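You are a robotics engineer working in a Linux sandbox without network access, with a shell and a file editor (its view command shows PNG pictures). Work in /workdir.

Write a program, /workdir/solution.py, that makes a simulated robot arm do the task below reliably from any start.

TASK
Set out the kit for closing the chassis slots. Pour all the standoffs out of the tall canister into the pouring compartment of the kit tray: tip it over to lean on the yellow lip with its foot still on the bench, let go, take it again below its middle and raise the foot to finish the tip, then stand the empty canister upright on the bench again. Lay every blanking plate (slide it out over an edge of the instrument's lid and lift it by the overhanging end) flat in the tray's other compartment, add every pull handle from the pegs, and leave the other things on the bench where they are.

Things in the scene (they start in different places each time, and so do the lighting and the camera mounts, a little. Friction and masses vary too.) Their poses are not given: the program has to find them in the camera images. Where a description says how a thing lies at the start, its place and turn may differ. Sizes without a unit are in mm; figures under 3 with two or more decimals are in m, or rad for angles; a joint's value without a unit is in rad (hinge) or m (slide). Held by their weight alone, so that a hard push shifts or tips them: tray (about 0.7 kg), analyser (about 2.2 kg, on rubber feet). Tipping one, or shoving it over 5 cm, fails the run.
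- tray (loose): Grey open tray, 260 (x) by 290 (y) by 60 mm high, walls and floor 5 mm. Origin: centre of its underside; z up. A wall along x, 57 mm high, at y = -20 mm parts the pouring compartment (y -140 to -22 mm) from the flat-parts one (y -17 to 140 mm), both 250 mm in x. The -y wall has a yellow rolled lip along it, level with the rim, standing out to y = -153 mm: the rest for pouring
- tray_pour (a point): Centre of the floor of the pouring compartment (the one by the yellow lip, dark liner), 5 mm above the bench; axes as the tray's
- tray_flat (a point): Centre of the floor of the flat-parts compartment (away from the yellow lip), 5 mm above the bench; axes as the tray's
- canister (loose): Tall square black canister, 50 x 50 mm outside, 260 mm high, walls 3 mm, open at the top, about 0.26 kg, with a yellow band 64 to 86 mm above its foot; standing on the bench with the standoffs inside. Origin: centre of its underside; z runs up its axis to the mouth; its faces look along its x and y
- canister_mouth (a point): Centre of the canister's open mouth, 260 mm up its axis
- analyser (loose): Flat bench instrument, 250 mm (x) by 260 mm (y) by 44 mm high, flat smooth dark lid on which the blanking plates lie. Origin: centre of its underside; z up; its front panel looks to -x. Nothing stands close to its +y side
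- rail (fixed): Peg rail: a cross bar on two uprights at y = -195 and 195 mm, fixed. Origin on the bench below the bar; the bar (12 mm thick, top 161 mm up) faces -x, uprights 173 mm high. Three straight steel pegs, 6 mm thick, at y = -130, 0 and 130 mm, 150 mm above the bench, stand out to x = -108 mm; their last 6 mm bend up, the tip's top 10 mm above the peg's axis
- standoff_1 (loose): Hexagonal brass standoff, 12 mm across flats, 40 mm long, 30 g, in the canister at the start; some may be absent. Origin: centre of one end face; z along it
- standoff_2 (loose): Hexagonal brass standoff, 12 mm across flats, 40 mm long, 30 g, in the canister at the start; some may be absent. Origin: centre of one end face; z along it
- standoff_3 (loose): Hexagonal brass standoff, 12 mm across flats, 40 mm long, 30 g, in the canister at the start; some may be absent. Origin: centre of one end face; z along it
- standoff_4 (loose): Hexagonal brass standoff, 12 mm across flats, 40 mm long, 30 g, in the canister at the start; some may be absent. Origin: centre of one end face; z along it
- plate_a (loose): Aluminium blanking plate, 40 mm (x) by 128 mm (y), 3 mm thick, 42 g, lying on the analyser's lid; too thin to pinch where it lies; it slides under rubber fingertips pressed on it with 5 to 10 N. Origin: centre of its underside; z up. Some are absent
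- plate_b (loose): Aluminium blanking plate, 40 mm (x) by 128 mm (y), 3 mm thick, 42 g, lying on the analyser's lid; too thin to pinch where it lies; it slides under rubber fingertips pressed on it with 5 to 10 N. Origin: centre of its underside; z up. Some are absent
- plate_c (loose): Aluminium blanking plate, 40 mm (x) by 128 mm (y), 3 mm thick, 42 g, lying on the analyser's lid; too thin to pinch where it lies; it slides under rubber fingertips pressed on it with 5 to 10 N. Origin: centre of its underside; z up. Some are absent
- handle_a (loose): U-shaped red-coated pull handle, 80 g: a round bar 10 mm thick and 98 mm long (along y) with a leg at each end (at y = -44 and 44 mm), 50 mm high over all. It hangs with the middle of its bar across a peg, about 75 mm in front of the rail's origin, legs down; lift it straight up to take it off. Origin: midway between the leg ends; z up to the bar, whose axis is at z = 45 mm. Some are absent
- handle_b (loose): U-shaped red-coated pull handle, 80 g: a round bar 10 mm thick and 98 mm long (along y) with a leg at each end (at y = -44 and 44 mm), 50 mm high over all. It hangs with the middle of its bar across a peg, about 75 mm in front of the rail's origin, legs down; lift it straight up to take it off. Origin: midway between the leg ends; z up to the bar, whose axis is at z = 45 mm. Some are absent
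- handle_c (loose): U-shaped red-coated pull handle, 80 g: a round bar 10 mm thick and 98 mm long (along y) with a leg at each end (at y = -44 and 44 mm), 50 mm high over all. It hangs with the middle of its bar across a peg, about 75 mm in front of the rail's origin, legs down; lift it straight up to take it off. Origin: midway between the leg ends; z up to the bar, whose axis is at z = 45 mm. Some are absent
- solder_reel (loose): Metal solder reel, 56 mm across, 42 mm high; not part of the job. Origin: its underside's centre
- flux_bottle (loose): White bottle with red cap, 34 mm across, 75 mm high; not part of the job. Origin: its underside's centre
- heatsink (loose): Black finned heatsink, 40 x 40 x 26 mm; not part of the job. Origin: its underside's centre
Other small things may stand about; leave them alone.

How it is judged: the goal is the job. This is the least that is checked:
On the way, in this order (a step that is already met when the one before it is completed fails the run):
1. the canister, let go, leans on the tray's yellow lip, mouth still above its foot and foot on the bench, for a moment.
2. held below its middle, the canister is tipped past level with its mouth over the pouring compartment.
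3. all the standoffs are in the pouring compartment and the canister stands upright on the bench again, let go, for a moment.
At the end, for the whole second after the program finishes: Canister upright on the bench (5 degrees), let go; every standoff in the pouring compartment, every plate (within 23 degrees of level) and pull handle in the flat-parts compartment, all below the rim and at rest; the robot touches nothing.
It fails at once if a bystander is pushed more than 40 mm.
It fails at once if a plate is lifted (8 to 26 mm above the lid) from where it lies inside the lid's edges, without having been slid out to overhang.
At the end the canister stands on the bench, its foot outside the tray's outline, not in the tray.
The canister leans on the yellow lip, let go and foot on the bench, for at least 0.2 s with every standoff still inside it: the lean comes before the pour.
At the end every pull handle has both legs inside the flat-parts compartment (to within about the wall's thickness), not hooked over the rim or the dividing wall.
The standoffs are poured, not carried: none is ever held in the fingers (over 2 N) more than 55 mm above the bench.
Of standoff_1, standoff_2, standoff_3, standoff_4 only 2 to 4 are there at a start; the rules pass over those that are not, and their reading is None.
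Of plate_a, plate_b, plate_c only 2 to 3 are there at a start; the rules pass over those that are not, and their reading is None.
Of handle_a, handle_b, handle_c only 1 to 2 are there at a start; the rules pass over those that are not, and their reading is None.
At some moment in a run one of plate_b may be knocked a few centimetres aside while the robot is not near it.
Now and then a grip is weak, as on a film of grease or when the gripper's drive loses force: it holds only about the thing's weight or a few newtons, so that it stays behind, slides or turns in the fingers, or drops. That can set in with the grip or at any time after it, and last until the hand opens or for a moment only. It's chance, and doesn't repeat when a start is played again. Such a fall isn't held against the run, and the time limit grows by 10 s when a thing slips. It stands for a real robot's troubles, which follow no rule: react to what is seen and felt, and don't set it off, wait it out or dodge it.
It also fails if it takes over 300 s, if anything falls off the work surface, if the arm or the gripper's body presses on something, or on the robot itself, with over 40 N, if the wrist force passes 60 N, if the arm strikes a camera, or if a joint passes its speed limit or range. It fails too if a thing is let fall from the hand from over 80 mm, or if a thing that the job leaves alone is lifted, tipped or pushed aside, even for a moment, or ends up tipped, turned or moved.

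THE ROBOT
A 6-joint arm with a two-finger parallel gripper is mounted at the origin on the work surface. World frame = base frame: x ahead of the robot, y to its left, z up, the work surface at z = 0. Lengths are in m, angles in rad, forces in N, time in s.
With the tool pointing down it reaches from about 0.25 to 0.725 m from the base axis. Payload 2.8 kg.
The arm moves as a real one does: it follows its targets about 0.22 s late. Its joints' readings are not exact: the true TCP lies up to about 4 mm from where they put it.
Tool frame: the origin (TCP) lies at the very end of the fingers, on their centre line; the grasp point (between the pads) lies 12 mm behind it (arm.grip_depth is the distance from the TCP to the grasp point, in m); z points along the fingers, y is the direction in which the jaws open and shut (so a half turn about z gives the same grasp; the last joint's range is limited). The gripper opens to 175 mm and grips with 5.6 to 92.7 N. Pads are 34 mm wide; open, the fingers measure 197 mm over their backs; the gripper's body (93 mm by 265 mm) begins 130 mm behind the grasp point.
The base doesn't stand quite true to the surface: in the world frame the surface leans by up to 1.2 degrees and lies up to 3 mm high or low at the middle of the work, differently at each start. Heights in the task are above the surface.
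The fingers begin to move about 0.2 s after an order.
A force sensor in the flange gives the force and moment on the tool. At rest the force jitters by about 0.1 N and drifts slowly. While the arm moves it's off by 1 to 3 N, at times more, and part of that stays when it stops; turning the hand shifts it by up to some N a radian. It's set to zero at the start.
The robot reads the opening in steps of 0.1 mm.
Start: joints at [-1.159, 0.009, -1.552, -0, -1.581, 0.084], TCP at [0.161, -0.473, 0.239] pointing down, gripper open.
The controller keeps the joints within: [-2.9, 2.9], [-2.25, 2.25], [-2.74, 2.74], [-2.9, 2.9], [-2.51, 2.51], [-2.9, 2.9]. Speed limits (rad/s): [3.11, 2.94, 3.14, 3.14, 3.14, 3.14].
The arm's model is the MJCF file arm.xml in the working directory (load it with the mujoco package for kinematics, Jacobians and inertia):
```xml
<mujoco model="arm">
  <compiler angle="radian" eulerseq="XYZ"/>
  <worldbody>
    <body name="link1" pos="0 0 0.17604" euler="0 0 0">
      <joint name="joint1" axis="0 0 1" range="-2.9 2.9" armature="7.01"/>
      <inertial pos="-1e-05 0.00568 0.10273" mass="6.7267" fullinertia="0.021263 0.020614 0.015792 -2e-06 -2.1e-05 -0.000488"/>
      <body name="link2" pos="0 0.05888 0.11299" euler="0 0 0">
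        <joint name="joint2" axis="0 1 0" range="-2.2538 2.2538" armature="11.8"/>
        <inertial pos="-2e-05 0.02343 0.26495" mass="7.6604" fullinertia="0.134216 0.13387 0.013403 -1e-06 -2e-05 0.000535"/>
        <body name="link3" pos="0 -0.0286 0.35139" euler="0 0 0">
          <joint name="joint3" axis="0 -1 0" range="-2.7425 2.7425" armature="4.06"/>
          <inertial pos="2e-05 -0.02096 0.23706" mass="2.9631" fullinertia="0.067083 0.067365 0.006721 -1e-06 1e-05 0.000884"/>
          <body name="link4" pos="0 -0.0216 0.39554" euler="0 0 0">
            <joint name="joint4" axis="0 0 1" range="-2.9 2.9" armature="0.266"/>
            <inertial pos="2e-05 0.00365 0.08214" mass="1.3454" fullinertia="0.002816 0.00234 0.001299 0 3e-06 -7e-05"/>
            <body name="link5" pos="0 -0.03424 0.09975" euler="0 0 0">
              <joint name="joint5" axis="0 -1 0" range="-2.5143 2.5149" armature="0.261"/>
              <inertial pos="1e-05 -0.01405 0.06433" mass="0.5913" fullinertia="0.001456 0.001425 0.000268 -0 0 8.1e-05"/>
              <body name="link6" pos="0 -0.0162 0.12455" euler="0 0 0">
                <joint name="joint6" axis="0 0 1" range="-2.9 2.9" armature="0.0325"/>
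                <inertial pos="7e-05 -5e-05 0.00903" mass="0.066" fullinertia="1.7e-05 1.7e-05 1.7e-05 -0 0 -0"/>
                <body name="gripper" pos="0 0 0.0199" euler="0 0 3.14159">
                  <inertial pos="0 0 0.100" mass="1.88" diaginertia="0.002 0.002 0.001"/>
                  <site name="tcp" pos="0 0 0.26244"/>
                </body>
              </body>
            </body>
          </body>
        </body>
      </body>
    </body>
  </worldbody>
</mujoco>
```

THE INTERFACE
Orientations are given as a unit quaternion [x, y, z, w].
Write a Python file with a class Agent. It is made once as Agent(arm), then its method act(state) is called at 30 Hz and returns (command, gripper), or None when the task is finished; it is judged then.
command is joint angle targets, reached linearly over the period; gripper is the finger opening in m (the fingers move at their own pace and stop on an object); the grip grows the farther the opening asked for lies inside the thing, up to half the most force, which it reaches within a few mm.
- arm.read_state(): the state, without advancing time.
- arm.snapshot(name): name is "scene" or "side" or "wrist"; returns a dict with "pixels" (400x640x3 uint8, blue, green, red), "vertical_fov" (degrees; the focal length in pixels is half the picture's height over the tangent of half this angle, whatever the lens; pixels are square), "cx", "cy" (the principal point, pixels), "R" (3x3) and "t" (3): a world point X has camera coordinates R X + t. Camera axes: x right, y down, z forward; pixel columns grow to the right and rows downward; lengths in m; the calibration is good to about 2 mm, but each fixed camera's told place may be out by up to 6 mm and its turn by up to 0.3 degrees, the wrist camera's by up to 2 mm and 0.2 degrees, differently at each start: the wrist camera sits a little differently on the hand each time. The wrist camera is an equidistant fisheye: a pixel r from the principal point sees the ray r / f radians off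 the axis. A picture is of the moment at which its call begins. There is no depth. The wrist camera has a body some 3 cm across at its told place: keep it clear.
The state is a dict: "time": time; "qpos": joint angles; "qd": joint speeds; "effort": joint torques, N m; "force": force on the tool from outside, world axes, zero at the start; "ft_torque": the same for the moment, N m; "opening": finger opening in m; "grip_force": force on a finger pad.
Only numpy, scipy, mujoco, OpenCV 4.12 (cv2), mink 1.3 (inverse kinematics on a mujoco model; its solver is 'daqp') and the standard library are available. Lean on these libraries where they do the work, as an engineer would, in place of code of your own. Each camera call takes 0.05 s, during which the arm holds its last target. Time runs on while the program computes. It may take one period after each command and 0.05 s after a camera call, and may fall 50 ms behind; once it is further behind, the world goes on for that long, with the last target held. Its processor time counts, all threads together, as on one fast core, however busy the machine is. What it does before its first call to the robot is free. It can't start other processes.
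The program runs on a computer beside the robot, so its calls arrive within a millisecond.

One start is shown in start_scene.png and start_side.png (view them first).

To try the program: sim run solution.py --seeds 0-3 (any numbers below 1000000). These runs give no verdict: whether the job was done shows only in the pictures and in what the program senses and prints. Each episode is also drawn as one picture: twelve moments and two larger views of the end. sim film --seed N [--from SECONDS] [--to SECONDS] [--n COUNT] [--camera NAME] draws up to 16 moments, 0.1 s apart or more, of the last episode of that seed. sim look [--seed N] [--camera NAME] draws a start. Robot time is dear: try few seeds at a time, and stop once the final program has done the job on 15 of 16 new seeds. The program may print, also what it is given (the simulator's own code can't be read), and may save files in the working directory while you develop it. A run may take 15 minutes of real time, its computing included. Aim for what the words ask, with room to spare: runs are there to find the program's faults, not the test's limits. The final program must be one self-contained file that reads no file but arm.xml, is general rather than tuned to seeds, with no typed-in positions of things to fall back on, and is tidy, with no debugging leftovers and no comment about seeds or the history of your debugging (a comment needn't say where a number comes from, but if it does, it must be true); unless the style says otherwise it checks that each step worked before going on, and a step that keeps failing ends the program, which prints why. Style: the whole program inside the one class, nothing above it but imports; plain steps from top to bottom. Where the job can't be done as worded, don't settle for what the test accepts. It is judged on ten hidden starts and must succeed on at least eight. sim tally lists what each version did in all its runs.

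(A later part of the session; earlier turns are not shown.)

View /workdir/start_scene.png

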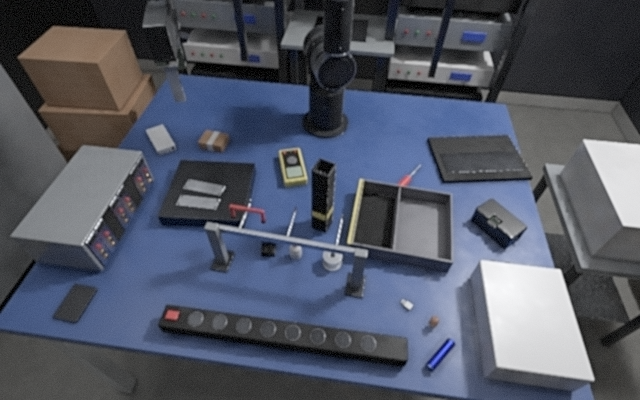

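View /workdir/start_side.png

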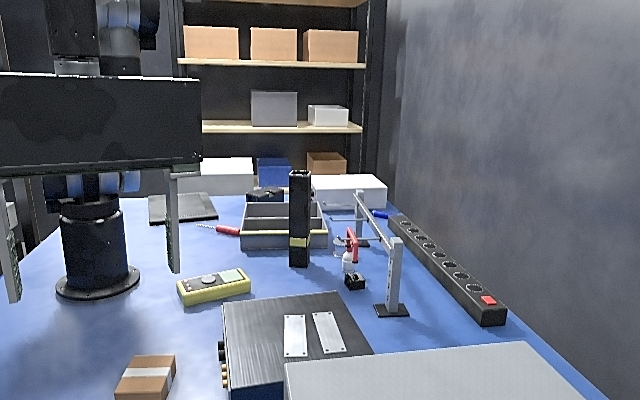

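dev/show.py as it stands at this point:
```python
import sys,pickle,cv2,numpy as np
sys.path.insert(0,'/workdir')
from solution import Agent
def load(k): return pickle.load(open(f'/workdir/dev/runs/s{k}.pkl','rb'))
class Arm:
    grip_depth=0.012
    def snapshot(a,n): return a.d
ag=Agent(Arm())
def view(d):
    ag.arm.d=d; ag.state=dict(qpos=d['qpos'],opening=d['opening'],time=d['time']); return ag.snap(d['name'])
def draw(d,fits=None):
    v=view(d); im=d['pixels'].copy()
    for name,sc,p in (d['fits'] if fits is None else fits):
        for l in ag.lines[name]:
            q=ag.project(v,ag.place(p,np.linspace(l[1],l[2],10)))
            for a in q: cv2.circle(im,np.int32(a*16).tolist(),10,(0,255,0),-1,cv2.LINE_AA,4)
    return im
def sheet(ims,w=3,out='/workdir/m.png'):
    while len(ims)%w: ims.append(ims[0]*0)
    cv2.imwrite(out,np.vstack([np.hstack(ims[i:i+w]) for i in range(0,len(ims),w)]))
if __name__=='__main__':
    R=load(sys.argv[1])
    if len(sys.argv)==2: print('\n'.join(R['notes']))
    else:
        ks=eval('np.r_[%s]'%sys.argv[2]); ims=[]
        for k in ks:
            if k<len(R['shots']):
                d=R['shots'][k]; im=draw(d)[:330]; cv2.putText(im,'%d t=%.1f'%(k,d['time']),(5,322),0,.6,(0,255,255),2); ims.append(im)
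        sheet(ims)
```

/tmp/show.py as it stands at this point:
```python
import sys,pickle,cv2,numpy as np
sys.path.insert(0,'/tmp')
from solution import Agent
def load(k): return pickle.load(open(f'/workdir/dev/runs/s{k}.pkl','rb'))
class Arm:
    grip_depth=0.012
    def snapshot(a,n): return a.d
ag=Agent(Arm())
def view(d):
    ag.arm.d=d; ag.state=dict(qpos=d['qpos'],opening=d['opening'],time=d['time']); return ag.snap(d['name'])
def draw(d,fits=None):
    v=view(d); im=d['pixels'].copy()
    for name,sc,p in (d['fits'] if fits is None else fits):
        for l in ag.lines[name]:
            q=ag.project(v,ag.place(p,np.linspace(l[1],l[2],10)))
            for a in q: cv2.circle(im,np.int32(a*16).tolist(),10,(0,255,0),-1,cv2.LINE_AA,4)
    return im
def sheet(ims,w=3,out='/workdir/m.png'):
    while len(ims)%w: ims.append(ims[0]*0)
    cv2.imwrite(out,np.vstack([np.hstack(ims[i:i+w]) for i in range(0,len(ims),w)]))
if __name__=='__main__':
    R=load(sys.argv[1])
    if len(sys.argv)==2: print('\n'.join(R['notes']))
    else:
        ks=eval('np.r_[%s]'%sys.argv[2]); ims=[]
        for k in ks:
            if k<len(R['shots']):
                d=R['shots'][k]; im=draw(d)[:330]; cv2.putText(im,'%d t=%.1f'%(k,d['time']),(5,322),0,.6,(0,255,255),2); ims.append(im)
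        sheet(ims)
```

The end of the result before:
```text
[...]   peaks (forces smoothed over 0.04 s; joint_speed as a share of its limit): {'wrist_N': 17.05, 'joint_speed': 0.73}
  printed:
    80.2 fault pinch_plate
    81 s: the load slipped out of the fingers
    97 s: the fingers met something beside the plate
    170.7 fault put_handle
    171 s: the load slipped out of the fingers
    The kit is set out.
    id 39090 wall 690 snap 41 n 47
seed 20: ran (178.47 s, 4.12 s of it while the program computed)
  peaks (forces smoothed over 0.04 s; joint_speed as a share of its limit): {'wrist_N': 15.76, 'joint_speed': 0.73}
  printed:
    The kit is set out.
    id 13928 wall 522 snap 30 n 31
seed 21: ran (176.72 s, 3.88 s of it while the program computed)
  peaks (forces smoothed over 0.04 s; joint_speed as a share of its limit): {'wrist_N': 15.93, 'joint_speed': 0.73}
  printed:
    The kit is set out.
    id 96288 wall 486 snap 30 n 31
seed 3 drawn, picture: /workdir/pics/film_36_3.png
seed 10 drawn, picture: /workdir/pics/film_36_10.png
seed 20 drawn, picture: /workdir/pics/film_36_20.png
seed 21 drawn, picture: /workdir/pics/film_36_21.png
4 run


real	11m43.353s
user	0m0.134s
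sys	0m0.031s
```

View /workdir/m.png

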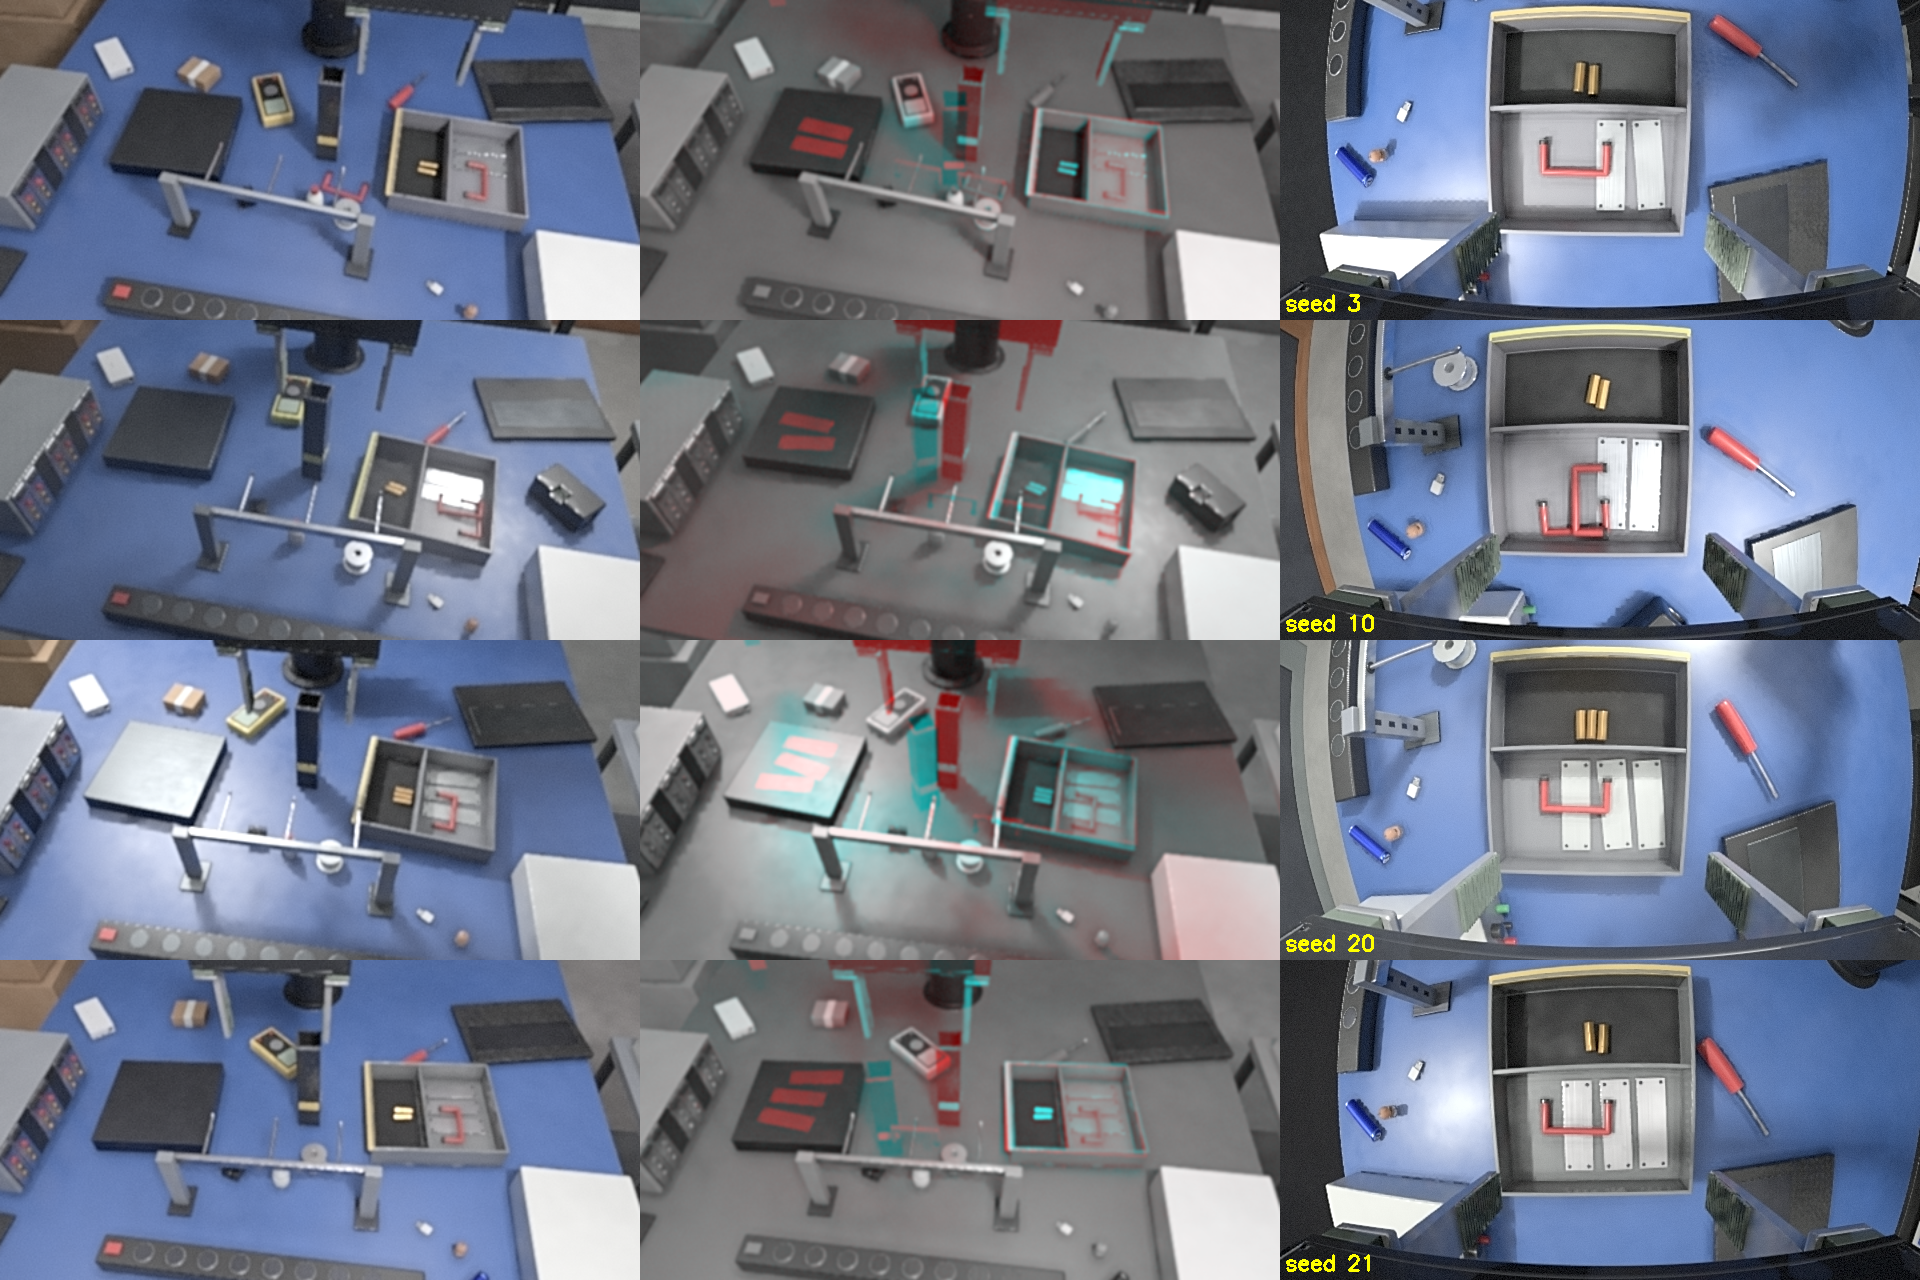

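```bash
cd /workdir; python dev/show.py 10 | grep -v "fit.*] -\?0.[0-4]" | awk '$1>80 && $1<100' | cut -c1-150; python - <<'E'
import sys,glob,re,pickle,collections; import numpy as np
D=collections.defaultdict(list)
for p in glob.glob('dev/runs/s[0-9]*.pkl'):
    if p.endswith('s5.pkl'): continue
    for n in pickle.load(open(p,'rb'))['notes']:
        m=re.match(r'\s*[\d.]+ +fit ([a-z ]+) \[([\d, ]+)\] (-?[\d.]+)',n)
        if m: D[m[1],m[2].count(',')+1].append(float(m[3]))
for k,v in sorted(D.items()): print(k,np.histogram(v,np.arange(.1,.86,.05))[0])
print(np.arange(.1,.86,.05).round(2))
E
cat solution.py
```

```text
  80.2 ## FAULT pinch_plate
  80.5 < pinch_plate [ 0.0511  0.001   0.0102  1.5558 -0.0142  0.    ] hand [ 0.3993 -0.1922  0.2    -1.4602  0.    ] open 0.0418 grip 0.0
  80.5 > put_plate
  80.7 > recover
  82.0 > look_at_lid
  84.5   fit plate [12] 0.79 [ 0.4767 -0.3365  0.0466  0.0787  0.      0.    ] d [ 1 -1  0 -2  0  0]
  84.5 < look_at_lid [array([ 0.4767, -0.3365,  0.0466,  0.0787,  0.    ,  0.    ])] hand [ 0.3098 -0.3399  0.2     0.0293  0.    ] open 0.1750 grip 0
  84.5 > slide_plate
  88.7 < feel True hand [ 0.4592 -0.3298  0.0513  0.0787 -0.1   ] open 0.0004 grip 3.9
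  94.8   fit plate [13] 0.75 [ 0.4756 -0.2407  0.0465  0.0615  0.      0.    ] d [ -1  -1   0 -19   0   0]
  94.8 > pinch_plate
  96.8 < feel True hand [ 0.4725 -0.1908  0.0459 -1.5093  0.    ] open 0.0541 grip 4.3
  96.8 > recover
  98.4 > look_at_lid
('canister', 1) [18 12  5 24 18  7  0  8 10 10  0  0  0  0  0]
('canister', 3) [7 2 3 1 1 5 8 1 0 0 0 0 0 0 0]
('handle', 1) [ 3  6  7  0  0  3  2  3 18 13  8  3  0  1  0]
('handle', 2) [0 1 1 1 0 3 1 2 1 2 1 0 3 0 0]
('handle', 3) [3 0 0 4 9 1 5 3 5 3 5 0 0 0 0]
('held plate', 1) [ 1  4  1  2  2  3  3  3  4  7  7  6 13 22  7]
('lid', 1) [ 0  0  0  0  0  0  1  8 16 22  4  0  0  0  0]
('lid', 2) [0 0 0 0 0 0 1 3 9 0 0 0 0 0 0]
('mouth', 1) [ 0  0  1  0  0  0  0  1 16 19  3  0  0  0  0]
('plate', 1) [36 37 82 55 34 27 28 31 31  1  8 26 70 53  5]
('plate', 2) [1 3 5 1 2 1 4 1 0 0 0 0 6 0 0]
('plate', 3) [ 3  1  5  8 15 18  3  1  0  3  4 16  6  0  0]
('rail', 4) [0 0 0 0 0 0 1 4 3 5 0 0 0 0 0]
('tray', 1) [ 0  0  0  0  0  0  0  0  6 15 11  1  0  0  0]
('tray', 3) [0 0 0 0 0 0 0 0 0 3 3 7 0 0 0]
[0.1  0.15 0.2  0.25 0.3  0.35 0.4  0.45 0.5  0.55 0.6  0.65 0.7  0.75
 0.8  0.85]
from types import SimpleNamespace

import cv2
import mink
import mujoco
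import numpy as np
from scipy.optimize import differential_evolution
from scipy.spatial.transform import Rotation


class Agent:
    """Sets out the kit: pours the standoffs, then lays plates and handles in the tray.

    The job is a generator that yields once per control period; read it from job() down.
    A hand pose is [x, y, z, heading, tilt] of the TCP: the wrist camera is on the heading's
    side and the tilt swings the fingers from straight down towards the heading.
    A thing's pose is [x, y, z, yaw, about its x, about its y].
    """

    DT = 1 / 30
    OPEN = 0.175
    CLEAR_Z = 0.31          # fingertips above everything on the bench
    CARRY_Z = 0.20          # fingertips above everything but the standing canister
    TOP_GRIP = 0.215        # distances from the canister's foot
    LOW_GRIP = 0.095
    TOP_TILT = 0.85
    LIP_Y = -0.149          # where the canister bears on the lip, in the tray's frame
    PINCH = 0.050           # pads' distance from a plate's centre
    BY_LEGS = (0, 0, 0.028), 0.098      # grips of a handle: the point between the pads, and the width
    BY_BAR = (0, 0, 0.045), 0.010
    HANDLE_AREA = 0.0019    # a lying handle, seen from above
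    REACH = (0.5, 0.0), (0.25, 0.5)     # centre and half size of the bench within reach
    QUARTER_TURN = np.radians(np.arange(-45, 45, 5.0))
    CELL = 0.004            # the bench map's cell and its first corner
    CORNER = np.array([0.10, -0.70])

    class Setback(Exception):
        """A step went wrong in a way that is worth another try."""

    def __init__(self, arm):
        cv2.setNumThreads(1)
        self.arm = arm
        self.model = mujoco.MjModel.from_xml_path("arm.xml")
        self.model.jnt_range[2, 1] = -0.2       # the elbow stays up
        self.kinematics = mink.Configuration(self.model)
        self.task = mink.FrameTask("tcp", "site", position_cost=1.0, orientation_cost=0.3)
        self.limits = [mink.ConfigurationLimit(self.model)]
        self.describe_things()
        self.steps = self.job()

    def act(self, state):
        self.state = state
        try:
            next(self.steps)
        except StopIteration:
            return None
        except RuntimeError as reason:
            print(f"Stopped at {state['time']:.0f} s: {reason}")
            return None
        return self.q.copy(), self.gap

    # ------------------------------------------------------------------ the job

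    def job(self):
        self.q = np.array(self.state["qpos"])
        self.hand = self.measured_hand()
        self.gap, self.held, self.slack = self.OPEN, 0.0, 0
        yield from self.survey()
        yield from self.tend_canister(poured=False, distance_from_work=self.room("lid"))
        yield from self.collect("plate", self.look_at_lid, self.take_plate, self.pick_up_plate, self.put_plate)
        yield from self.collect("handle", self.look_at_pegs, self.take_handle, self.pick_up_handle, self.put_handle)
        yield from self.wait(1.0)
        if np.sum(self.colour_over(self.tray_view, "yellow", self.tray, (-0.125, 0.125), (-0.13, -0.022), 0.012) > 0.4) < 50:
            raise RuntimeError("no standoffs are to be seen in the pouring compartment")
        print("The kit is set out.")

    def survey(self):
        """Look over the arm's reach; find the tray, rail, canister, analyser and clutter."""
        scene = self.snap("scene")
        views = yield from self.look_around()
        both = views + [scene]
        facing = np.radians(np.arange(-36, 37, 2.0))
        span = [0.008, 0.008, 0.012, 0.04, 0, 0]
        self.tray = self.require("tray", self.find("tray", both, *self.REACH, facing, span, 0.4, fit_views=views))
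        self.rail = self.require("rail", self.find("rail", both, (0.6, 0.0), (0.2, 0.3), facing, span, 0.3))
        self.can = self.require("canister", self.find("canister", both, *self.REACH, self.QUARTER_TURN,
                                                      [0.008, 0.008, 0.012, 0.15, 0, 0], 0.3, fit_views=views, tries=3))
        plate = self.require("plates", self.find("plate", views[:1], *self.REACH, facing, [0.012, 0.012, 0.014, 0.06, 0, 0],
                                                 0.5, z=0.044, fit_views=views, tries=2))
        self.lid = self.require("analyser", self.find("lid", views[:1], plate[:2], (0.11, 0.10), facing, [0.008, 0.008, 0, 0.04, 0, 0],
                                                      0.25, z=plate[2] - 0.044, fit_views=views[:2]))
        self.map_clutter(both)
        self.first_views = views

    def look_around(self):
        """Three pictures from high above the arm's reach, starting at the nearer end."""
        yield from self.rise(self.CLEAR_Z)
        self.gap, views = self.OPEN, []
        for x, y in ((0.40, -0.25), (0.46, 0.0), (0.42, 0.25))[::1 if self.hand[1] < 0 else -1]:
            yield from self.move([x, y, 0.36, 0, 0], speed=0.45)
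            views.append((yield from self.look()))
        return views

    def recover(self, setback):
        """Let go and draw the hand clear, ready to look again."""
        print(f"{self.state['time']:.0f} s: {setback}")
        yield from self.let_go(self.state["opening"] + 0.025)
        yield from self.move(self.backed(self.hand, 0.06), speed=0.15)
        yield from self.rise(self.CARRY_Z)

    # ------------------------------------------------------------------ the canister

    def tend_canister(self, poured, distance_from_work):
        """Lean, pour, stand up and park the canister, choosing each step by how it is seen to lie."""
        for _ in range(12):
            view = yield from self.locate_canister()
            try:
                if self.can[4] != 0 and self.leans_on_lip() and not poured:
                    yield from self.pour()
                    poured = True
                elif self.can[4] != 0:
                    yield from self.stand_canister()
                elif not poured or self.brass_inside(view):
                    poured = False
                    yield from self.lean_canister()
                elif (spot := self.choose_parking(distance_from_work)) is not None:
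                    yield from self.shift_canister(spot)
                    yield from self.release_canister()
                else:
                    return
            except self.Setback as setback:
                yield from self.recover(setback)
        raise RuntimeError("the canister is not empty and upright after repeated tries")

    def locate_canister(self):
        """Find the canister from above: where it should be, or else standing or lying anywhere."""
        for attempt in range(2):
            standing = self.can[4] > -0.6
            if standing:
                yield from self.travel(self.over(self.can[:2], self.CLEAR_Z, self.can[3] + np.pi / 2), 0.12)
                view = yield from self.look()
                found = self.find("mouth", [view], self.can[:2], (0.03, 0.03), self.can[3] + self.QUARTER_TURN,
                                  [0.004, 0.004, 0, 0.1, 0, 0], 0.35, z=self.bench(self.can), cell=0.001)
            else:
                middle = self.place(self.can, [0, 0, 0.15])
                yield from self.travel(self.over(middle, self.CARRY_Z, self.reachable(self.can[3] + np.pi / 2, middle)), 0.12)
                view = yield from self.look()
                found = self.find_lying_canister([view], self.can[:2], (0.04, 0.06), self.can[3] + np.arange(-0.2, 0.21, 0.04))
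            if found:
                self.can = found[0]
                return view
            if attempt == 0:
                views = yield from self.look_around()
                found = (self.find("canister", views, *self.REACH, self.QUARTER_TURN, [0.008, 0.008, 0.012, 0.15, 0, 0], 0.35, tries=3)
                         or self.find_lying_canister(views, *self.REACH, np.radians(np.arange(-180, 180, 5.0))))
                self.can = self.require("canister", found)
        raise RuntimeError("the canister is not to be seen from above")

    def find_lying_canister(self, views, centre, half, yaws):
        """Poses of a canister with its foot on the bench, leaning on something or lying flat."""
        z = self.bench(centre) + 0.024
        found = []
        for tilt in (1.26, 1.55):
            for _, guess in self.scan("canister", views, centre, half, yaws, z, (-tilt, 0))[:2]:
                guess[2] = self.bench(guess) + 0.024
                found.append(self.fit("canister", views, guess, [0.008, 0.012, 0, 0.06, 0.16, 0], effort=16))
        score, pose = max(found, key=lambda result: result[0])
        if score < 0.3:
            return []
        x, run = self.lip_crossing(pose)
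        on_lip = -np.arctan2(run, self.tray[2] + 0.06 - pose[2] + 0.024)
        if abs(x) < 0.13 and 0.1 < run < 0.25 and abs(pose[4] - on_lip) < 0.2:
            pose[4] = on_lip
        return [pose]

    def lip_crossing(self, pose):
        """Where along the lip a lying canister points, and how far the lip is from its foot's edge."""
        x, y, _ = self.local(self.tray, self.place(pose, [0, 0.025, 0]))
        skew = pose[3] - self.tray[3]
        run = (self.LIP_Y - y) / max(np.cos(skew), 1e-3)
        return x - run * np.sin(skew), run

    def leans_on_lip(self):
        x, run = self.lip_crossing(self.can)
        return abs(x) < 0.095 and 0.15 < run < 0.235 and abs(self.wrap(self.can[3] - self.tray[3], 2 * np.pi)) < 0.35 and self.can[4] > -1.4

    def brass_inside(self, view):
        """Seen from above, standoffs give the glossy inner walls a warm tint, even through a blue haze of glare."""
        points = self.place(self.can, np.mgrid[-0.019:0.02:0.001, -0.019:0.02:0.001, 0.26:0.261].reshape(3, -1).T)
        smooth = cv2.GaussianBlur(view.image, (0, 0), 1)
        blue, _, red = cv2.remap(smooth, self.project(view, points[None]), None, cv2.INTER_LINEAR)[0].T
        warmest, haze = np.percentile(red - blue, [95, 10])
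        return warmest - 0.75 * min(haze, 0) > 12

    def lean_canister(self):
        """Set the standing canister before the lip, tip it on to the lip and let go."""
        spot, lean = self.choose_lane()
        yield from self.shift_canister(spot)
        start = self.can.copy()
        yield from self.pivot(start, 0, lean - 0.05)
        yield from self.feel(lambda u: self.hand_for(self.tipped(start, lean - 0.05 + 0.09 * u)), 1.8, 2.5)
        yield from self.release_canister()

    def pour(self):
        """Take the leaning canister below its middle, raise its foot over the lip, and lay it back."""
        yield from self.take_canister(self.LOW_GRIP, -self.can[4])
        yaw, rest, steep = self.can[3], -self.can[4], np.radians(138)
        ahead = self.direction(yaw + np.pi / 2)
        run = self.lip_crossing(self.can)[1]
        lip = self.place(self.can, [0, 0.025, run / np.sin(rest)])

        def pouring(tilt, lift=0.0):
            """The hand pose that keeps the mouth low in the compartment and the side just off the lip."""
            out = np.interp(tilt, [rest, np.pi / 2], [0.26 * np.sin(rest) - run, 0.058])
            slope = -1 / np.tan(tilt)
            height = max(0.005 - out * slope, 0.005 - (out - 0.009) * slope, -0.022)
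            pose = np.array([0, 0, 0, yaw, -tilt, 0])
            pose[:3] = lip + ahead * out + [0, 0, height + lift] - self.place(pose, [0, 0.025, 0.26])
            return self.hand_for(pose)

        yield from self.move(pouring(rest), speed=0.05)
        yield from self.follow(lambda u: pouring(rest + u * (steep - rest)), 4.5)
        yield from self.move(pouring(steep, 0.022), speed=0.05)
        yield from self.wait(0.8)
        yield from self.follow(lambda u: pouring(steep + u * (rest - steep), 0.022 * (1 - u) ** 2), 2.6)
        yield from self.lower(0.012, 3.0)
        yield from self.release_canister()

    def stand_canister(self):
        """Take the lying canister near its mouth and stand it up on its foot."""
        yield from self.take_canister(self.TOP_GRIP, max(self.TOP_TILT, -self.can[4] - 0.45))
        yield from self.pivot(self.can.copy(), -self.can[4], 0)
        yield from self.move(self.hand + [0, 0, 0.003, 0, 0])
        yield from self.lower(0.012, 2.0)
        yield from self.release_canister()

    def shift_canister(self, spot):
        """Carry the standing canister just above the bench and set it down at a spot, still held."""
        self.can[3] = spot[3] + self.wrap(self.can[3] - spot[3], np.pi / 2)
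        unloaded = yield from self.take_canister(self.TOP_GRIP, self.TOP_TILT)
        hop = np.array([0, 0, 0.007, 0, 0, 0])
        start, goal = self.can + hop, np.array([*spot[:2], self.can[2] + self.bench(spot) - self.bench(self.can), *spot[3:]]) + hop
        yield from self.move(self.hand_for(start), speed=0.05)
        yield from self.settle()
        way, length = self.route(start, goal, self.room("clutter", "tray", "lid", "rail"), 0.055)
        periods = int(max(1.0, length / 0.07, abs(goal[3] - start[3]) / 0.45) / self.DT)
        trail, weight = [self.hand], unloaded - self.state["force"][2]
        for i in range(1, periods + 1):
            weight += 0.25 * (unloaded - self.state["force"][2] - weight)
            if weight < 1.0:
                yield from self.move(trail[max(0, i - 12)])
< truncated lines 283-888 >
..., None, cv2.INTER_LINEAR))
        known = cv2.dilate(self.footprints("tray", "lid"), np.ones((7, 7))) | cv2.dilate(self.footprints("canister"), np.ones((9, 9)))
        self.clutter = cv2.morphologyEx(np.uint8((bench < 0.24) & (known == 0)), cv2.MORPH_OPEN, np.ones((3, 3)))

    def footprints(self, *names):
        shapes = {"tray": [(-0.13, 0.13, -0.153, 0.145)], "lid": [(-0.125, 0.125, -0.13, 0.13)],
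                  "walls": [(-0.13, 0.13, *ys) for ys in ((-0.153, -0.14), (-0.022, -0.017), (0.14, 0.145))]
                  + [(*xs, -0.145, 0.145) for xs in ((-0.13, -0.125), (0.125, 0.13))],
                  "canister": [(-0.025, 0.025, -0.025, 0.025)],
                  "rail": [(-0.015, 0.015, -0.21, 0.21), (-0.085, 0, -0.18, 0.18)]
                  + [(-0.108, 0, y - 0.003, y + 0.003) for y in (-0.13, 0, 0.13)]}
        grid = np.zeros((190, 350), np.uint8)
        for name in names:
            if name == "clutter":
                grid |= self.clutter
                continue
            pose = {"tray": self.tray, "walls": self.tray, "lid": self.lid, "canister": self.can, "rail": self.rail}[name]
            for x0, x1, y0, y1 in shapes[name]:
                corners = self.place(pose, [[x0, y0, 0], [x1, y0, 0], [x1, y1, 0], [x0, y1, 0]])[:, :2]
                cv2.fillConvexPoly(grid, np.rint((corners - self.CORNER) / self.CELL)[:, ::-1].astype(np.int32), 1)
        return grid

    def room(self, *names):
        """A function that gives the distance from points on the bench to the nearest of these things."""
        distance = cv2.distanceTransform(1 - self.footprints(*names), cv2.DIST_L2, 5) * self.CELL

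        def at(points):
            index = np.clip(np.rint((points[..., :2] - self.CORNER) / self.CELL).astype(int), 0, np.array(distance.shape) - 1)
            return distance[index[..., 0], index[..., 1]]
        return at

    def route(self, start, goal, room, margin):
        """The shortest parabola from pose to pose that keeps a margin, and its length."""
        bends = np.mgrid[-0.2:0.201:0.01, -0.1:0.101:0.02].reshape(2, -1).T
        u = np.linspace(0, 1, 40)[:, None]
        ways = start[:2] + u * (goal - start)[:2] + 4 * u * (1 - u) * bends[:, None]
        lengths = np.linalg.norm(np.diff(ways, axis=1), axis=2).sum(1)
        radius = np.linalg.norm(ways, axis=2)
        crowding = np.maximum(0, margin - room(ways)) + np.maximum(0, 0.28 - radius) + np.maximum(0, radius - 0.7)
        best = np.argmin(lengths + 2e4 * (crowding ** 2).mean(1))
        bend = np.pad(bends[best], (0, len(start) - 2))
        return lambda u: start + u * (goal - start) + 4 * u * (1 - u) * bend, lengths[best]

    # ------------------------------------------------------------------ seeing

    def describe_things(self):
        """Each thing as lines (cue, from, to[, normals of the faces that show it]) in its own frame."""
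        def rectangle(cue, x, y, z):
            corners = [(x, -y, z), (x, y, z), (-x, y, z), (-x, -y, z)]
            return [(cue, corners[i], corners[(i + 1) % 4]) for i in range(4)]

        mouth = rectangle("edge", 0.0255, 0.0255, 0.26) + rectangle("edge", 0.022, 0.022, 0.26)
        canister = [(*line, (0, 0, 1), (0, 0, 1)) for line in mouth]
        for side in range(4):
            turn = Rotation.from_euler("z", side * np.pi / 2).apply
            face, next_face = turn([1, 0, 0]), turn([0, 1, 0])
            canister += [("edge", turn([0.025, 0.025, z]), turn([0.025, 0.025, z + 0.13]), face, next_face) for z in (0, 0.13)]
            canister += [("edge", turn([0.025, -0.025, z]), turn([0.025, 0.025, z]), face, face) for z in (0, 0.064, 0.086, 0.26)]
            canister += [("yellow", turn([0.025, -0.022, z]), turn([0.025, 0.022, z]), face, face) for z in (0.072, 0.078)]
        self.lines = {
            "canister": canister,
            "mouth": mouth,
            "tray": rectangle("edge", 0.13, 0.145, 0.06)[:3] + rectangle("edge", 0.125, 0.14, 0.06)[:3]
            + [("edge", (-0.125, y, 0.057), (0.125, y, 0.057)) for y in (-0.153, -0.0225, -0.0175)]
            + [("yellow", (-0.125, y, 0.058), (0.125, y, 0.058)) for y in (-0.149, -0.145)],
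            "lid": rectangle("edge", 0.125, 0.13, 0.044),
            "plate": rectangle("bright", 0.02, 0.064, 0.003),
            "held plate": rectangle("edge", 0.02, 0.064, 0.003),
            "rail": [("edge", (x, -0.18, 0.158), (x, 0.18, 0.158)) for x in (-0.006, 0.006)]
            + [("edge", (-0.105, y + d, 0.15), (-0.01, y + d, 0.15)) for y in (-0.13, 0, 0.13) for d in (-0.003, 0.003)],
            "handle": [("red", (x, -0.048, 0.045 + z), (x, 0.048, 0.045 + z)) for x, z in ((-0.003, -0.003), (0.003, 0.003), (-0.003, 0.003), (0.003, -0.003))]
            + [("red", (x, y, 0.006), (x, y, 0.045)) for x in (-0.003, 0.003) for y in (-0.047, -0.041, 0.041, 0.047)],
        }

    def look(self):
        yield from self.settle()
        view = self.snap("wrist")
        yield
        return view

    def snap(self, camera):
        """A picture with its calibration, evened in brightness, and the pixels the hand does not hide."""
        shot = self.arm.snapshot(camera)
        rows = shot["pixels"].shape[0]
        view = SimpleNamespace(R=np.array(shot["R"]), t=np.array(shot["t"]), fisheye=camera == "wrist", cues={},
                               centre=np.array([shot["cx"], shot["cy"]]),
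                               focal=rows / 2 / np.tan(np.radians(shot["vertical_fov"]) / 2),
                               valid=np.ones(shot["pixels"].shape[:2], np.uint8))
        view.eye = -view.R.T @ view.t
        if view.fisheye:
            tcp, half = self.tcp(), self.state["opening"] / 2
            fingers = [((-0.018, 0.018), (k * (half - 0.001), k * (half + 0.014)), (-0.142, 0.002)) for k in (-1, 1)]
            for box in fingers + [((-0.05, 0.022), (-0.14, 0.14), (-0.16, -0.138))]:
                points = np.stack(np.meshgrid(*[np.linspace(*side, 5) for side in box]), -1).reshape(-1, 3)
                pixels = self.project(view, points @ tcp[:3, :3].T + tcp[:3, 3])
                cv2.fillConvexPoly(view.valid, cv2.convexHull(pixels.astype(np.int32)), 0)
        level = np.percentile(shot["pixels"][::4, ::4][view.valid[::4, ::4] > 0].max(-1), 60)
        view.image = shot["pixels"].astype(np.float32) * float(150 / max(level, 30))
        return view

    @staticmethod
    def project(view, points):
        p = points @ view.R.T + view.t
        if view.fisheye:
            r = np.hypot(p[..., 0], p[..., 1]) + 1e-9
            scale = np.arctan2(r, p[..., 2]) / r
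        else:
            scale = 1 / np.maximum(p[..., 2], 1e-3)
        return (view.centre + view.focal * p[..., :2] * scale[..., None]).astype(np.float32)

    @staticmethod
    def cue(image, valid, kind):
        """Per pixel: an edge's doubled direction, the way to the brighter side, or a colour's strength."""
        image = cv2.GaussianBlur(image, (0, 0), 0.6)
        blue, green, red = cv2.split(image)
        if kind == "edge":
            gx, gy = (cv2.Scharr(image, -1, *axis, scale=1 / 32) for axis in ((1, 0), (0, 1)))
            parts = [cv2.transform(part, np.full((1, 3), 1 / 3)) for part in (gx * gx - gy * gy, 2 * gx * gy)]
            size = np.sqrt(cv2.magnitude(*parts)) + 1e-3
            result = np.dstack(parts) / (size * (size + 8))[..., None]
        elif kind == "bright":
            parts = [cv2.Scharr(red, -1, *axis, scale=1 / 32) for axis in ((1, 0), (0, 1))]
            result = np.dstack(parts) / (cv2.magnitude(*parts) + 12)[..., None]
        else:
            excess = {"yellow": (np.minimum(red, green) - blue) / 0.3, "blue": blue - red,
                      "red": (red - np.maximum(green, blue)) / 0.6}[kind]
            result = np.clip(excess / (np.maximum(np.maximum(blue, green), red) + 15), 0, 1)[..., None]
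        return result * cv2.erode(valid, np.ones((5, 5)))[..., None]

    @staticmethod
    def expected(kind, along):
        """What cue() gives on a line that runs this way in the picture."""
        x, y = np.moveaxis(along / (np.hypot(along[..., :1], along[..., 1:]) + 1e-9), -1, 0)
        if kind == "edge":
            return np.stack([y * y - x * x, -2 * x * y], -1)
        return np.stack([y, -x], -1) if kind == "bright" else np.ones_like(x)[..., None]

    def scan(self, name, views, centre, half, yaws, z=0.0, lie=(0, 0), cell=0.003):
        """Match a thing's near-level lines in top-down views of a patch of bench: [(score, pose)], best first."""
        turn, lines = Rotation.from_euler("XY", lie).apply, []
        for kind, a, b, *faces in self.lines[name]:
            a, b = turn(a), turn(b)
            if abs(a[2] - b[2]) < 0.4 * np.linalg.norm(a - b) and (not faces or turn(faces)[:, 2].max() > -0.01):
                lines.append((kind, a, b))
        pad = int(max(np.hypot(*p[:2]) for line in lines for p in line[1:]) / cell) + 3
        nx, ny = (int(h / cell) + pad for h in half)
        x, y = np.meshgrid(centre[0] + cell * np.arange(-nx, nx + 1), centre[1] - cell * np.arange(-ny, ny + 1))
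        layers, scores = {}, 0
        for kind, a, b in lines:
            layers.setdefault((kind, round((a[2] + b[2]) / 2, 2)), []).append((a, b))
        for (kind, _), ends in layers.items():
            total, count = 0, 0
            for view in views:
                pixels = self.project(view, np.dstack([x, y, np.full_like(x, z + np.mean(ends, axis=(0, 1))[2])]))
                valid = cv2.remap(view.valid, pixels, None, cv2.INTER_NEAREST)
                total = total + self.cue(cv2.remap(view.image, pixels, None, cv2.INTER_LINEAR), valid, kind)
                count = count + valid
            field = total / np.maximum(count, 1)[..., None].astype(np.float32)
            matches = []
            for yaw in yaws:
                to_cells = np.array([[np.cos(yaw), -np.sin(yaw), 0], [-np.sin(yaw), -np.cos(yaw), 0]]) / cell
                template = np.zeros((2 * pad + 1, 2 * pad + 1, field.shape[2]), np.float32)
                for a, b in ends:
                    a, b = to_cells @ a + pad, to_cells @ b + pad
                    cells = np.rint(np.linspace(a, b, int(np.linalg.norm(b - a)) + 1)).astype(int)
                    np.add.at(template, (cells[:, 1], cells[:, 0]), self.expected(kind, b - a))
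                matches.append(cv2.matchTemplate(field, template, cv2.TM_CCORR))
            scores = scores + np.array(matches)
        scores *= cell / sum(np.linalg.norm(b - a) for _, a, b in lines)
        best, which = scores.max(0), scores.argmax(0)
        peaks = sorted(zip(*np.nonzero(best == cv2.dilate(best, np.ones((7, 7))))), key=lambda peak: -best[peak])
        return [(best[i, j], np.array([x[i + pad, j + pad], y[i + pad, j + pad], z, yaws[which[i, j]], *lie]))
                for i, j in peaks[:12]]

    def fit(self, name, views, guess, span, about=(0, 0, 0), effort=12):
        """The pose whose lines best match the pictures, and its score.

        It is sought within a span of the guess, shifted along its yawed axes and turned about a point of the thing.
        """
        samples = {}
        for kind, a, b, *faces in self.lines[name]:
            a, b = np.array(a), np.array(b)
            count = int(np.clip(np.linalg.norm(b - a) / 0.012, 5, 12))
            for u in (np.arange(count) + 0.5) / count:
                samples.setdefault(kind, []).append([a + u * (b - a), a + (u + 0.02) * (b - a), *(faces or np.zeros((2, 3)))])
        samples = {kind: np.array(rows) for kind, rows in samples.items()}
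        free = np.flatnonzero(span)
        for view in views:
            for kind in samples.keys() - view.cues.keys():
                view.cues[kind] = self.cue(view.image, view.valid, kind)

        def poses(shares):
            offsets = np.zeros((shares.shape[1], 6))
            offsets[:, free] = shares.T * np.array(span)[free]
            angles = guess[3:] + offsets[:, 3:]
            centres = self.place(guess, about) + Rotation.from_euler("z", guess[3]).apply(offsets[:, :3])
            return np.hstack([centres - Rotation.from_euler("ZXY", angles).apply(about), angles])

        def sightings(trials):
            turns = Rotation.from_euler("ZXY", trials[:, 3:]).as_matrix()
            for kind, rows in samples.items():
                points = [rows[:, i] @ turns.transpose(0, 2, 1) + trials[:, None, :3] for i in (0, 1)]
                for view in views:
                    a, b = (self.project(view, p) for p in points)
                    eye = ((view.eye - trials[:, :3])[:, None] @ turns)[:, 0]
                    facing = np.maximum(*(eye @ rows[:, i].T - (rows[:, 0] * rows[:, i]).sum(1) for i in (2, 3))) >= 0
                    yield view, kind, a, b - a, facing

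        def misfit(shares):
            total = 0
            for view, kind, pixels, along, facing in sightings(poses(shares)):
                seen = cv2.remap(view.cues[kind], pixels, None, cv2.INTER_LINEAR).reshape(*facing.shape, -1)
                total = total - ((seen * self.expected(kind, along)).sum(-1) * facing).sum(1)
            return total

        result = differential_evolution(misfit, [(-1, 1)] * len(free), x0=np.zeros(len(free)), popsize=effort, maxiter=60,
                                        tol=0.003, seed=0, polish=False, vectorized=True, updating="deferred")
        best = poses(result.x[:, None])
        visible = sum((cv2.remap(view.valid, pixels, None, cv2.INTER_NEAREST) * facing).sum()
                      for view, _, pixels, _, facing in sightings(best))
        return -result.fun / max(visible, 0.55 * len(views) * sum(map(len, samples.values()))), best[0]

    def colour_over(self, view, colour, pose, xs, ys, z):
        """A colour's strength every 2 mm over a level rectangle in a thing's frame."""
        x, y = np.meshgrid(np.arange(*xs, 0.002), np.arange(*ys, 0.002))
        points = self.place(pose, np.c_[x.ravel(), y.ravel(), np.full(x.size, z)])
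        return cv2.remap(self.cue(view.image, view.valid, colour), self.project(view, points[None]), None, cv2.INTER_LINEAR)

    def find(self, name, views, centre, half, yaws, span, least, z=0.0, fit_views=None, tries=1, apart=0.0, cell=0.003):
        """The poses, best first, at which a thing scores at least so much; of two end to end within `apart`, the better."""
        guesses = self.scan(name, views, centre, half, yaws, z, cell=cell)[:tries]
        found = []
        for score, pose in sorted((self.fit(name, fit_views or views, guess, span) for _, guess in guesses), key=lambda result: -result[0]):
            offsets = [np.abs(self.local(other, pose[:3])) for other in found]
            if score > least and not any(x < 0.25 * apart and y < apart for x, y, _ in offsets):
                found.append(pose)
        return found

    @staticmethod
    def require(name, found):
        if not found:
            raise RuntimeError(f"cannot see the {name}")
        return found[0]
```

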